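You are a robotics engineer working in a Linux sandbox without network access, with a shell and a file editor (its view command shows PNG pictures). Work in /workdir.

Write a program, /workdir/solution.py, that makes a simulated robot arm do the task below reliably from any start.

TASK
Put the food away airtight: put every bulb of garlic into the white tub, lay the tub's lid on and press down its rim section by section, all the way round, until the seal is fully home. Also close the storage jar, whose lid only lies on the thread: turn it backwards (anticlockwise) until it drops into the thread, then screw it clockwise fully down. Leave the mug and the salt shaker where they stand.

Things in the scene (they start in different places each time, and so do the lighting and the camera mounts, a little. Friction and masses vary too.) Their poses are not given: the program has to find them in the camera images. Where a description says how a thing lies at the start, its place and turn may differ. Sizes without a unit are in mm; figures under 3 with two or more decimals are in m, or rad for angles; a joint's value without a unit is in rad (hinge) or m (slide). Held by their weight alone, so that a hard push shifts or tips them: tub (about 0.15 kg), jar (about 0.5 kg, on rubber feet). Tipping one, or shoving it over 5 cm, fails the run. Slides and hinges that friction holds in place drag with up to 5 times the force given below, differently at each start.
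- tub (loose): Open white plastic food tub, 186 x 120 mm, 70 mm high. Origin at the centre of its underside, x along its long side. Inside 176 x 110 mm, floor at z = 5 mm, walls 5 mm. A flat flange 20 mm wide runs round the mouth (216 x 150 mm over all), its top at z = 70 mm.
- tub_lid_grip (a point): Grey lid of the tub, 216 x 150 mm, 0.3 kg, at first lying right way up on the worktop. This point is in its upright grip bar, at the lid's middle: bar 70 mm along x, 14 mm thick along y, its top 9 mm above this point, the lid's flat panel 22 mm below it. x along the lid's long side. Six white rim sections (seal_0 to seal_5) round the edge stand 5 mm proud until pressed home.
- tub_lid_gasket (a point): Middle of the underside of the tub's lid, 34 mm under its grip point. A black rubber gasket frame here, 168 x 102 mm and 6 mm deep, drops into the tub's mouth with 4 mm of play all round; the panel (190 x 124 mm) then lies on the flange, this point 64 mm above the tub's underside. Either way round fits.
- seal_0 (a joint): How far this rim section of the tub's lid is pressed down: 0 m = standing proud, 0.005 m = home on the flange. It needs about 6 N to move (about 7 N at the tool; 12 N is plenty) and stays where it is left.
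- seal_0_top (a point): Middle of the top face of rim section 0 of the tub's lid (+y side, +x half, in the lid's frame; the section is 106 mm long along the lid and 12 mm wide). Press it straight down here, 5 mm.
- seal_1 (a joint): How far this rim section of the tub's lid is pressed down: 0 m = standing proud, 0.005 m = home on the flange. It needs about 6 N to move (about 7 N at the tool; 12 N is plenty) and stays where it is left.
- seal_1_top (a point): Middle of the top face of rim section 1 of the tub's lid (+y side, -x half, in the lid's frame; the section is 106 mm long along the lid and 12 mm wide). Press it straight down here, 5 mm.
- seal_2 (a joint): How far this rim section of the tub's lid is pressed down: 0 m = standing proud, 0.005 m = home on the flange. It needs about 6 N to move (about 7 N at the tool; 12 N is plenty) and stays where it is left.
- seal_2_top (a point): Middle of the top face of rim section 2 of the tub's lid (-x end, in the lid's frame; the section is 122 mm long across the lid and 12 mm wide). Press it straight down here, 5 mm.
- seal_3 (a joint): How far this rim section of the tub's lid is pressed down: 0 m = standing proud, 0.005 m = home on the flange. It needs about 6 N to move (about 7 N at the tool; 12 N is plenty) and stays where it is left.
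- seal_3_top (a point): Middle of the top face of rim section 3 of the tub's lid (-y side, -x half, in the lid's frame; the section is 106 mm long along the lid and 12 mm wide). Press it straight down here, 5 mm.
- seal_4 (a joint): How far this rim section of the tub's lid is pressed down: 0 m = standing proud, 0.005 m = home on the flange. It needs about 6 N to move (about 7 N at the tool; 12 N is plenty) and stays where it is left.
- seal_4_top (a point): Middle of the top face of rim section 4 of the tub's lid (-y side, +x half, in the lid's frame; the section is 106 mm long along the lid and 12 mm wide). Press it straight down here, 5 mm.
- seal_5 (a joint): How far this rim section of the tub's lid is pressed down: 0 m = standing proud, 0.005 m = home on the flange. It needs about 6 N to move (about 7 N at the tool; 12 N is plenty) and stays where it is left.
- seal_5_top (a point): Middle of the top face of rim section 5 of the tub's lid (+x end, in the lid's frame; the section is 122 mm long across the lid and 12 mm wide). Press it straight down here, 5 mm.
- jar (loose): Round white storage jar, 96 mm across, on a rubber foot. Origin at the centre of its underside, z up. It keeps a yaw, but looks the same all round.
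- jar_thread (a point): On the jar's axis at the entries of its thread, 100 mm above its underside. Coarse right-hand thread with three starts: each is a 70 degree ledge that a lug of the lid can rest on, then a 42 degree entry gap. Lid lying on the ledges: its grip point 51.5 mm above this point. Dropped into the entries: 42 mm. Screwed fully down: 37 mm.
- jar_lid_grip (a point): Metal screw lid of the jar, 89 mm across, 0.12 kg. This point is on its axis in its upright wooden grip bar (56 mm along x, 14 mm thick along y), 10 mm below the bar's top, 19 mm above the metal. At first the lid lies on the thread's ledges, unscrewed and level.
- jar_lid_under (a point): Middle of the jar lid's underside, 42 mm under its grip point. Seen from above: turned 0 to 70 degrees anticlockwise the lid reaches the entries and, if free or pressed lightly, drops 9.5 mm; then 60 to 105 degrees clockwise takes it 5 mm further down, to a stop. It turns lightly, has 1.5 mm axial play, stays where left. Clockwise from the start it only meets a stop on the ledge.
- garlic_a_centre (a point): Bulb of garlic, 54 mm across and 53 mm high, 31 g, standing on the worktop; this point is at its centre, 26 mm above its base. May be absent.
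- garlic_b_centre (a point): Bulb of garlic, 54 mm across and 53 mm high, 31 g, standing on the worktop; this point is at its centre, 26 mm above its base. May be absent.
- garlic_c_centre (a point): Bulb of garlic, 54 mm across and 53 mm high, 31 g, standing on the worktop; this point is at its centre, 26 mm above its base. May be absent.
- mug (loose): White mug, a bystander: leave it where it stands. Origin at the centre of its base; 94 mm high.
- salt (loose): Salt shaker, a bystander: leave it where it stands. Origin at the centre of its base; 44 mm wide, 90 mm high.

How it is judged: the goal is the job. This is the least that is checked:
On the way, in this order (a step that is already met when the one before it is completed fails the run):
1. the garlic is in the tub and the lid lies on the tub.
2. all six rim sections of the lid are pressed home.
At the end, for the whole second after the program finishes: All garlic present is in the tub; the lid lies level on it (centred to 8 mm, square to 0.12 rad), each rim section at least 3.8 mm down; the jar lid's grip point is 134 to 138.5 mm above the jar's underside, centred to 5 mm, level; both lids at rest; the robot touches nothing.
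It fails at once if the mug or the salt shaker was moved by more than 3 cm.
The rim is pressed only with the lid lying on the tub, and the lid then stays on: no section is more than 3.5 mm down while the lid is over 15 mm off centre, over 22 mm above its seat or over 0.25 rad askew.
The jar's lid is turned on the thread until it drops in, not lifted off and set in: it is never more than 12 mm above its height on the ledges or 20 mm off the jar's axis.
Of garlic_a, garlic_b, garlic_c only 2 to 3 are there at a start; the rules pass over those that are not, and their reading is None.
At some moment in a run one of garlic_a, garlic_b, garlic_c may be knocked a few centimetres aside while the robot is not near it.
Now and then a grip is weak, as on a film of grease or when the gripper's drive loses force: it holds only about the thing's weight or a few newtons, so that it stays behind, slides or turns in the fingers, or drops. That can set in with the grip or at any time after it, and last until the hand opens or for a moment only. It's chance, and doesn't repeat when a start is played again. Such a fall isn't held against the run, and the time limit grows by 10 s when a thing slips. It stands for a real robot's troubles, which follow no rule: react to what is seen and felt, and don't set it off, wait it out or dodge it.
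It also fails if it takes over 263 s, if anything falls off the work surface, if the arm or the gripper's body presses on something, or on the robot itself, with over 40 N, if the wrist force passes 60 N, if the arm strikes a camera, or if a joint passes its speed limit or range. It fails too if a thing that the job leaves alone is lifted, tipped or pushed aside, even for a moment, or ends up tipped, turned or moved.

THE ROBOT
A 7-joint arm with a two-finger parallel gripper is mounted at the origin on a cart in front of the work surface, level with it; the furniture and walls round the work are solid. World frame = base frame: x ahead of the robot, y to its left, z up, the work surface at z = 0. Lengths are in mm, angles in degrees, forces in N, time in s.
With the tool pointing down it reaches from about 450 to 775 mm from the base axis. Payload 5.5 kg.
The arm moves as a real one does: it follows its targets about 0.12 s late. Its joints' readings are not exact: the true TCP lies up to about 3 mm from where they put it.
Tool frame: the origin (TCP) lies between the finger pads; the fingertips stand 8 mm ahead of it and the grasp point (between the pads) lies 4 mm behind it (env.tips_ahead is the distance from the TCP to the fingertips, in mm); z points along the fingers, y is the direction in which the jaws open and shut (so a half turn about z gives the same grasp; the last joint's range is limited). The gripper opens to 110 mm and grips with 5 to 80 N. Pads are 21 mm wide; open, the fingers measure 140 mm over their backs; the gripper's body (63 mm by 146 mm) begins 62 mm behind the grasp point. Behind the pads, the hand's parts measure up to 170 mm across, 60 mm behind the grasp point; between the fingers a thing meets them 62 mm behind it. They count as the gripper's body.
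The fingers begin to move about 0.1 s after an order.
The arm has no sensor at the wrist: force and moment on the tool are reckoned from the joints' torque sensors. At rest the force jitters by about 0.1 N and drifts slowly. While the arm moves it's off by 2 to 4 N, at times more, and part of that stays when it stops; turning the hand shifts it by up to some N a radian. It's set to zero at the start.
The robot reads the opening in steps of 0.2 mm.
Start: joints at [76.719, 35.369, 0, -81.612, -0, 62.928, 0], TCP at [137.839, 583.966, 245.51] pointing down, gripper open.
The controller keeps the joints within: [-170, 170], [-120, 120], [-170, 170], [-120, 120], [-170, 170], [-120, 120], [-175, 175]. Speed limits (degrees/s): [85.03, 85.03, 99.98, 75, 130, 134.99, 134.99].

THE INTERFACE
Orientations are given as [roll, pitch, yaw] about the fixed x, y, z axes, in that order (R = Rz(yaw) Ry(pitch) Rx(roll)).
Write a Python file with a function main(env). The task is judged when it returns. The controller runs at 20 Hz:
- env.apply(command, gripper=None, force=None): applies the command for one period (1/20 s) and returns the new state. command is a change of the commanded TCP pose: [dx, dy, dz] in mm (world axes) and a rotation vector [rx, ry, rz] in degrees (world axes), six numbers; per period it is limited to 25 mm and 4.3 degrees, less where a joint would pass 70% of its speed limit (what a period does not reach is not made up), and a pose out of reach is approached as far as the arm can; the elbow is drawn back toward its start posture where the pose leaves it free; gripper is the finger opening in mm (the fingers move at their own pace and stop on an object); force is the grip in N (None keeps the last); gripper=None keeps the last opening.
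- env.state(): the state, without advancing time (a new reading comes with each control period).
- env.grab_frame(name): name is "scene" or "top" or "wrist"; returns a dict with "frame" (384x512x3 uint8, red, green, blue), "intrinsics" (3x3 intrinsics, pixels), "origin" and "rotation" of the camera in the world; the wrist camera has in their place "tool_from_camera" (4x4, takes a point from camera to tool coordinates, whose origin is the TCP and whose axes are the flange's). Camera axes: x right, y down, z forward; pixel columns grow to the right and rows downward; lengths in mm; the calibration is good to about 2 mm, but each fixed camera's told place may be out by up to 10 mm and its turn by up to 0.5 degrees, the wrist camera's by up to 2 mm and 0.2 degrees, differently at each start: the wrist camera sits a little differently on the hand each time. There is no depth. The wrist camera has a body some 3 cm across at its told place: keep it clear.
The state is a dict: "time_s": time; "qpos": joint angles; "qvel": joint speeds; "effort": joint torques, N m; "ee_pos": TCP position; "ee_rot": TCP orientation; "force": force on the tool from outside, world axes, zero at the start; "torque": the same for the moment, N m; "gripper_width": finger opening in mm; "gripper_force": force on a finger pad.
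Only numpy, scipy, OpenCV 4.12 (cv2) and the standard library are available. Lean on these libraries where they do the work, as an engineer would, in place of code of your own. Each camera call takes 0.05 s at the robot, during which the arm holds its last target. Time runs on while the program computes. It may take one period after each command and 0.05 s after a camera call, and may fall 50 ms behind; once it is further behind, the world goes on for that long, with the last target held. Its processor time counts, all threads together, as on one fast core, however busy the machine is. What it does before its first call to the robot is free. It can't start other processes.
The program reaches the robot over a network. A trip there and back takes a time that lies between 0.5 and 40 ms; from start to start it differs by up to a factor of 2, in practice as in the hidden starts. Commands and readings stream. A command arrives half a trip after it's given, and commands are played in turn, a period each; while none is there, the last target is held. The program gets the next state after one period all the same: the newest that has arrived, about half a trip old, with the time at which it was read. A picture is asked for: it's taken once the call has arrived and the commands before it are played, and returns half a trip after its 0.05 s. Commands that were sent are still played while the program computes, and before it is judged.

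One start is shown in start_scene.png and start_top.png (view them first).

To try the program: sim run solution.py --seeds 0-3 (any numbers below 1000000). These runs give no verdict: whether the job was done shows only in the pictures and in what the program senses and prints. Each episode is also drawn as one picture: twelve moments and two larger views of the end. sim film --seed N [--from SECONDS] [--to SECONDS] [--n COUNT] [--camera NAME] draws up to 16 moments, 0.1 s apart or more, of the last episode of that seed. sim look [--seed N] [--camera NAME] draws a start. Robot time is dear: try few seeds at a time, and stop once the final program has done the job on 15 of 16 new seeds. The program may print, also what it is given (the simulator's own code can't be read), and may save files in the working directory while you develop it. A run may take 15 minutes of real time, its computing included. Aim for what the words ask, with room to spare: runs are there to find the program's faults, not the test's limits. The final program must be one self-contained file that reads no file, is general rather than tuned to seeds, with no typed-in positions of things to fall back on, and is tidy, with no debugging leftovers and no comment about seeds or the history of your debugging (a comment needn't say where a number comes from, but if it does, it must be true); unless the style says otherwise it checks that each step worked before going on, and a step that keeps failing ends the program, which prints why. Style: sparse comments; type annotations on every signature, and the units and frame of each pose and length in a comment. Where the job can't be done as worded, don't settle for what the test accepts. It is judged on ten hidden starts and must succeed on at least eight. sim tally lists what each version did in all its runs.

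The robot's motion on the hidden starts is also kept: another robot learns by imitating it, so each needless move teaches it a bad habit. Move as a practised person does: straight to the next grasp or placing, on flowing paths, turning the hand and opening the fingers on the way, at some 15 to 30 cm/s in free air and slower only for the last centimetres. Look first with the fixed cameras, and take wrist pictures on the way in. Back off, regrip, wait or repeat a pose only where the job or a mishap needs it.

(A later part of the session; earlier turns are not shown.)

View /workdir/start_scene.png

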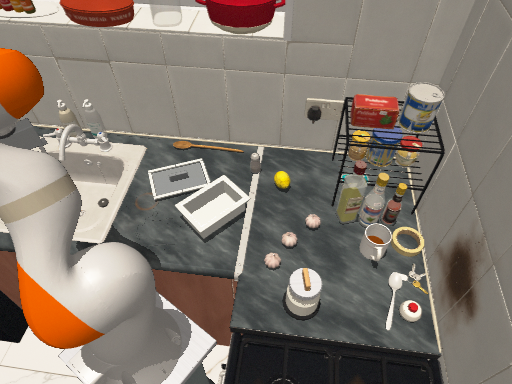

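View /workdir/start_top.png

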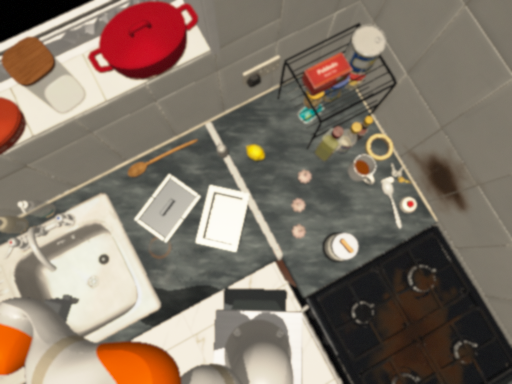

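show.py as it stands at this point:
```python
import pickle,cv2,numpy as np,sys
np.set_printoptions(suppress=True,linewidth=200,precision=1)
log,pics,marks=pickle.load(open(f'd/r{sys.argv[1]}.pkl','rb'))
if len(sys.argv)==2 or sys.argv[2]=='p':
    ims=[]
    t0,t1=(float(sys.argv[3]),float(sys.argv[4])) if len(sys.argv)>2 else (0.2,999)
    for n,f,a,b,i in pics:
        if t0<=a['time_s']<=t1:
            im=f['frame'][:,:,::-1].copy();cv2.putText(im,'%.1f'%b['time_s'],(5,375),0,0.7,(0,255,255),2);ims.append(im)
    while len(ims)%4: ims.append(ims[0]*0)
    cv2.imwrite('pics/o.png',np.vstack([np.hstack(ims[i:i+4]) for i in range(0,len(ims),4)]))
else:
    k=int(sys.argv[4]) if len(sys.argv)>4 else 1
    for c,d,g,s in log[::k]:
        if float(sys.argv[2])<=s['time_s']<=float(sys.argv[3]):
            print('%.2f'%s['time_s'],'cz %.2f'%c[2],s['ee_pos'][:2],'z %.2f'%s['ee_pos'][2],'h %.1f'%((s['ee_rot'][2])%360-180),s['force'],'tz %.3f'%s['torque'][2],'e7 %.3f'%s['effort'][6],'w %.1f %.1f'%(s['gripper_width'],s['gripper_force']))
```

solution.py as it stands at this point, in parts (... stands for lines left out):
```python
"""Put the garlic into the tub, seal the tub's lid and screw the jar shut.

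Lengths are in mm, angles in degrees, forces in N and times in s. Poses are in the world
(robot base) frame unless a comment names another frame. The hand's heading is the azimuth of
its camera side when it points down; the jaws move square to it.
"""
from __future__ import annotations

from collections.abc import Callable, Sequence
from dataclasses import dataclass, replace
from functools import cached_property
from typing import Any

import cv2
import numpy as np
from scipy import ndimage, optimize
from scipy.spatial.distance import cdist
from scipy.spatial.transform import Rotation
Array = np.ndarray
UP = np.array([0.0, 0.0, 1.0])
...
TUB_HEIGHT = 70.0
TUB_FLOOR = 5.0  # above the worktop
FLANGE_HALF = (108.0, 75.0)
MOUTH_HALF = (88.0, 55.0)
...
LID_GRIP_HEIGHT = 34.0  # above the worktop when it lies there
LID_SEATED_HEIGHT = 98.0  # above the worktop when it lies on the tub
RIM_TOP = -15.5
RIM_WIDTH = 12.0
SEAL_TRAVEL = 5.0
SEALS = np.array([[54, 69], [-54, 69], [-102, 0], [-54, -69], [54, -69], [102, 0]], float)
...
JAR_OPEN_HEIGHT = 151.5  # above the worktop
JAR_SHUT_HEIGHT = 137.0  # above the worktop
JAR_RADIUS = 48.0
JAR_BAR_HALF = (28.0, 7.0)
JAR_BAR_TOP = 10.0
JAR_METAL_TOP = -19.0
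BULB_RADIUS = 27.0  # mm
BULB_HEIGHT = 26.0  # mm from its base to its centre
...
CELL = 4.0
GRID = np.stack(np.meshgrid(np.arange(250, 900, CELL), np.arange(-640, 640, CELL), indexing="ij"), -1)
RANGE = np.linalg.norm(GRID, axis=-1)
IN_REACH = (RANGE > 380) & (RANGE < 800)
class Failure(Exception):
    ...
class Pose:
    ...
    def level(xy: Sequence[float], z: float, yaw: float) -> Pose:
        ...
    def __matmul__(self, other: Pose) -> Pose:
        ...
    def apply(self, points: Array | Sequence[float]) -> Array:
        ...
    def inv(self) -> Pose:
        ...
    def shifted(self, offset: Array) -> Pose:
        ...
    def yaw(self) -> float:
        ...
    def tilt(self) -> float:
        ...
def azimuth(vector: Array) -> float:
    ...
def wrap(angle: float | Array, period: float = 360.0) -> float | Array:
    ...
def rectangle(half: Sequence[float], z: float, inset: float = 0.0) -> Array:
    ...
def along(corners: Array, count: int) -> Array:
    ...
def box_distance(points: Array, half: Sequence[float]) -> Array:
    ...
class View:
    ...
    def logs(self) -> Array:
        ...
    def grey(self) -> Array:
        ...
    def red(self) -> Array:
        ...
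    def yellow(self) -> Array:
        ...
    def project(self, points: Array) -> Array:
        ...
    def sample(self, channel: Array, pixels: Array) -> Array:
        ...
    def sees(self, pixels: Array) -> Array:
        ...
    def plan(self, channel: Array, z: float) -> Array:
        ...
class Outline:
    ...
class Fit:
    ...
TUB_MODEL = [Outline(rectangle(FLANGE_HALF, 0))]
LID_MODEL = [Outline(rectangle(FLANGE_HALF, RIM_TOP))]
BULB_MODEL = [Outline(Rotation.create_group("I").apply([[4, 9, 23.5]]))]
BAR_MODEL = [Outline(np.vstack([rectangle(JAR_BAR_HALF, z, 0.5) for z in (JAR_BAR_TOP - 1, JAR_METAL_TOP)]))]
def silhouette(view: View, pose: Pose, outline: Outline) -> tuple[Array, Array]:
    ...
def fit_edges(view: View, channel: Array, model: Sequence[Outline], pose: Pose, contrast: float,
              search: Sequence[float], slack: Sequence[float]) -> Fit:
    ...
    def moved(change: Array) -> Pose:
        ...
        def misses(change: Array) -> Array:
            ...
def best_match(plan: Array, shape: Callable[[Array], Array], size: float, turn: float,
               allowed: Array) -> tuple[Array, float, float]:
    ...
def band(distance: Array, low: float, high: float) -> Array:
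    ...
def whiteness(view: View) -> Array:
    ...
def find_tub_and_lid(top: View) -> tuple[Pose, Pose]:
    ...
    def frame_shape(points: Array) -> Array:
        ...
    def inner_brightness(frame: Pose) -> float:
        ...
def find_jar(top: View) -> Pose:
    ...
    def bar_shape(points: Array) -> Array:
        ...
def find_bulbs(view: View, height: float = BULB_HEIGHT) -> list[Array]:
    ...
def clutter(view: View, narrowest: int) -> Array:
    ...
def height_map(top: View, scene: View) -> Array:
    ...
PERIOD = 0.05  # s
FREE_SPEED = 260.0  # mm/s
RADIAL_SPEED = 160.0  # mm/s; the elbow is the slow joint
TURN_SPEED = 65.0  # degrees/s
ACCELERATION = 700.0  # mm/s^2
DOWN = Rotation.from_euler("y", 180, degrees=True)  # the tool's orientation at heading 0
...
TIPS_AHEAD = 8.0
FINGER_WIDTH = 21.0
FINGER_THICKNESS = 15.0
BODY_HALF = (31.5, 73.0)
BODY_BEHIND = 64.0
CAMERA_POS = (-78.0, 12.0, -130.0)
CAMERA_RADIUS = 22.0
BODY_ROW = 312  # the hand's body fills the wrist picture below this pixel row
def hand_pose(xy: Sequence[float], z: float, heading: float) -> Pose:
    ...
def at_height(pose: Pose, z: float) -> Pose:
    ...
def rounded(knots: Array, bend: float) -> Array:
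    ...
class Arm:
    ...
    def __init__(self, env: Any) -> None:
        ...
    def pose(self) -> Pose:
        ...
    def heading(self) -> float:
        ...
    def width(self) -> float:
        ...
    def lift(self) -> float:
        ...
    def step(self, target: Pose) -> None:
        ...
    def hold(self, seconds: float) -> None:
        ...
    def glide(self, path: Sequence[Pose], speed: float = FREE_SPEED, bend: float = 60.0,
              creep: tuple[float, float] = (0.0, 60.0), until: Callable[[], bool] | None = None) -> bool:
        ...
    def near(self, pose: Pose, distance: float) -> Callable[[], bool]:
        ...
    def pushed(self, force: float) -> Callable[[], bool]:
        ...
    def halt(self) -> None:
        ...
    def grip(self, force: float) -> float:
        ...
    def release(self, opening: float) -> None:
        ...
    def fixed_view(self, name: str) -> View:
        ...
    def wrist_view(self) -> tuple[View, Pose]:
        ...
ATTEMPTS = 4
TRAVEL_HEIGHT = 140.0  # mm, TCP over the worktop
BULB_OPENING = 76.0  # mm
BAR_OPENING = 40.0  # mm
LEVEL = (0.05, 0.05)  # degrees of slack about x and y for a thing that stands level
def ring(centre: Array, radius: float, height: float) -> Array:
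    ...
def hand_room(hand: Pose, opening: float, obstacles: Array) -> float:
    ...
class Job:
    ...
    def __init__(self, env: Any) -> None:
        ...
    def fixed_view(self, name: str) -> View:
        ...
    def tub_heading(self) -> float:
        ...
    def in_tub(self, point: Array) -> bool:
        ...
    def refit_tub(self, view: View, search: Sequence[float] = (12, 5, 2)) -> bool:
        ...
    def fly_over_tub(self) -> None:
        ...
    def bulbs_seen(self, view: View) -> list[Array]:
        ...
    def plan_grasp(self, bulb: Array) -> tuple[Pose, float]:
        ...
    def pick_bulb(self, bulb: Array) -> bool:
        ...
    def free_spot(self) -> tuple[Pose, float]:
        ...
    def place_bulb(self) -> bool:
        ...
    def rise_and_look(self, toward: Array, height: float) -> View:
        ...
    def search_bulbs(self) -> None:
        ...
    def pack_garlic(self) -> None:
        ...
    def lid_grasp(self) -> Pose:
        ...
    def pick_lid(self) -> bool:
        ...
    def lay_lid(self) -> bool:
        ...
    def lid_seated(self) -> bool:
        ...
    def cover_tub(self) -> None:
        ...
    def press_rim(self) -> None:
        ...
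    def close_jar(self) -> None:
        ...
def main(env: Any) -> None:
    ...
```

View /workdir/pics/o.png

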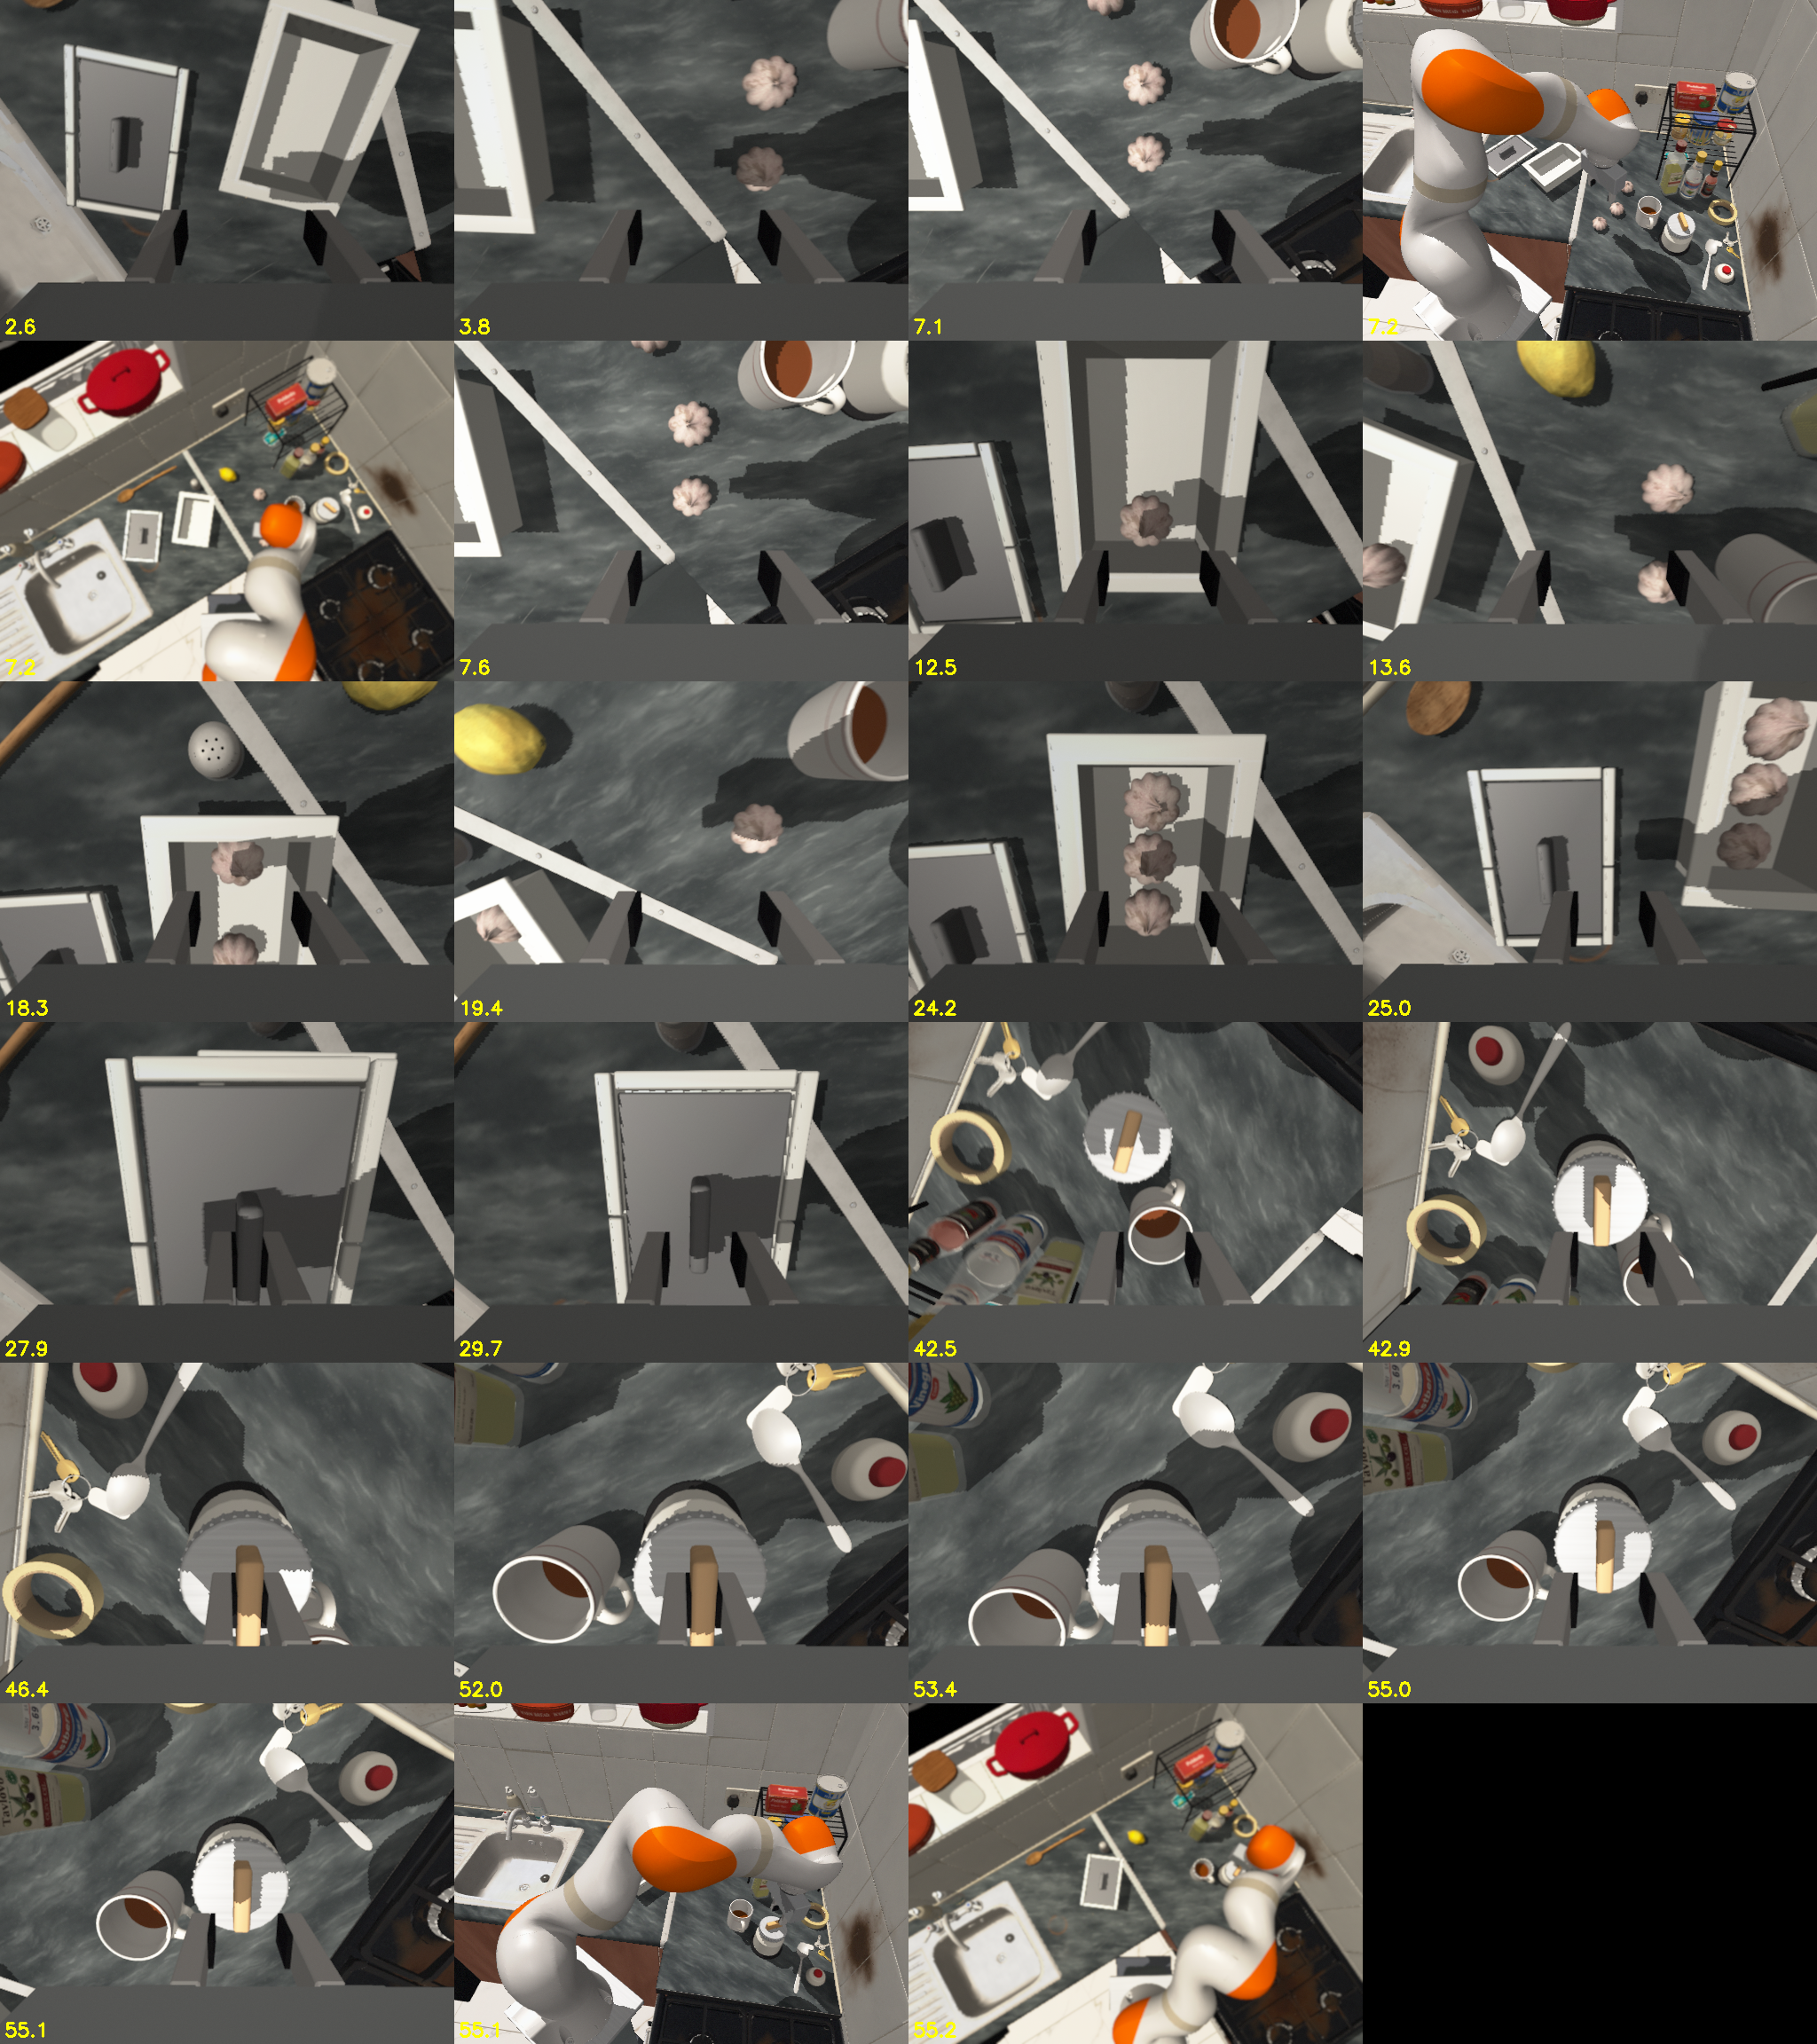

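```bash
cd /workdir; cat > t5.py <<'E'
import pickle,sys
exec(open('full.py').read().replace("from __future__ import annotations",""))
np.set_printoptions(suppress=True,linewidth=200,precision=2)
class FE:
    def __init__(s,p): s.p=p;s.k=0
    def state(s): return s.p[2] if s.k==0 else s.p[3]
    def grab_frame(s,n): s.k=1;return s.p[1]
def load(k): return pickle.load(open(f'd/r{k}.pkl','rb'))
def view(p):
    a=Arm(FE(p)); return a.wrist_view()[0] if p[0]=='wrist' else a.fixed_view(p[0])
def at(pics,t,n='wrist'): return view(min([p for p in pics if p[0]==n],key=lambda p:abs(p[3]['time_s']-t)))
def draw(v,pts,c=(0,0,255),im=None,k=3):
    if im is None: im=cv2.resize(v.image[...,::-1],None,fx=k,fy=k,interpolation=cv2.INTER_CUBIC)
    for p in v.project(pts): cv2.circle(im,tuple((p*k+k/2-.5).round().astype(int)),1,c,-1)
    return im
E
cat > t6.py <<'E'
exec(open('t5.py').read())
log,pics,marks=load('3440_371')
ims=[]
for t,y in((42.5,48),(42.9,48),(46.4,48),(55.1,145)):
    v=at(pics,t);f=fit_edges(v,v.yellow,BAR_MODEL,Pose.level((565.4,-370),151.5,y),0.02,(6,4,2,2),(20,20,20,*LEVEL,15));print(f.pose.pos,f.pose.yaw,f.support)
    P=Pose.level((565.4,-370),151.5,y)
    im=draw(v,P.apply(np.vstack([along(rectangle(JAR_BAR_HALF,z),10) for z in (10,-19)])),k=4)
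    draw(v,ring(P.pos,44.5,132.5),(0,255,0),im,4);draw(v,ring(P.pos,48,0),(255,255,0),im,4)
    c=(v.project(P.pos-20*UP)*4).astype(int);ims.append(im[c[1]-380:c[1]+320,c[0]-380:c[0]+380])
cv2.imwrite('pics/o.png',np.vstack([np.hstack(ims[:2]),np.hstack(ims[2:])]))
E
python3 t6.py; python3 show.py 3440_371 42.9 44.5 2; sim film --seed 2 --from 43 --to 55 --n 12 --camera scene
```

View /workdir/pics/o.png

```text
43.02 cz 196.51 [ 564.8 -368.8] z 199.88 h -132.4 [-3.5  1.2  0.3] tz -0.134 e7 -0.318 w 39.9 0.0
43.12 cz 186.69 [ 565.  -369.1] z 196.38 h -132.2 [-3.3  1.9  0.9] tz -0.105 e7 -0.371 w 39.9 0.0
43.22 cz 180.52 [ 565.2 -369.6] z 188.30 h -131.7 [-2.7  0.9 -1.7] tz -0.129 e7 -0.004 w 39.9 0.0
43.32 cz 179.12 [ 565.2 -369.8] z 182.04 h -131.3 [-2.5  0.6 -1.1] tz -0.106 e7 0.088 w 39.9 0.0
43.42 cz 172.12 [ 565.4 -370. ] z 179.00 h -131.2 [-1.2  2.4  1.7] tz 0.070 e7 0.096 w 33.4 0.0
43.52 cz 158.56 [ 565.5 -370.1] z 172.45 h -131.2 [-2.3  1.5  2.6] tz -0.026 e7 -0.045 w 25.2 0.0
43.62 cz 148.03 [ 565.5 -370. ] z 160.65 h -131.2 [-2.7  1.2  0.1] tz -0.090 e7 -0.048 w 24.2 0.0
43.72 cz 144.50 [ 565.3 -369.9] z 150.22 h -131.2 [-2.4  2.   0. ] tz -0.042 e7 -0.003 w 24.0 0.0
43.82 cz 144.50 [ 565.3 -369.9] z 145.56 h -131.2 [-2.   1.8  1. ] tz -0.011 e7 -0.024 w 24.0 0.0
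43.92 cz 144.50 [ 565.3 -369.9] z 144.64 h -131.2 [-2.   1.7  0.6] tz -0.017 e7 -0.026 w 24.0 0.0
44.02 cz 144.34 [ 565.4 -370. ] z 144.51 h -131.2 [-1.9  1.3  0.7] tz -0.030 e7 -0.010 w 24.0 0.0
44.12 cz 143.84 [ 565.4 -370. ] z 144.33 h -131.2 [-2.   1.2  0.4] tz -0.029 e7 -0.039 w 24.0 0.0
44.22 cz 143.34 [ 565.4 -370. ] z 143.90 h -131.2 [-2.2  1.   0.4] tz -0.059 e7 -0.017 w 24.0 0.0
44.32 cz 142.84 [ 565.4 -370. ] z 143.41 h -131.2 [-2.4  1.1  0.6] tz -0.066 e7 -0.064 w 24.0 0.0
44.42 cz 142.34 [ 565.4 -370. ] z 142.91 h -131.2 [-2.6  1.3  0.4] tz -0.076 e7 -0.046 w 24.0 0.0
picture: /workdir/pics/part_0_2.png
Traceback (most recent call last):
  File "/workdir/t6.py", line 1, in <module>
    exec(open('t5.py').read())
    ~~~~^^^^^^^^^^^^^^^^^^^^^^
  File "<string>", line 2, in <module>
  File "<string>", line 60, in <module>
  File "<string>", line 67, in Pose
NameError: name 'Pose' is not defined
```

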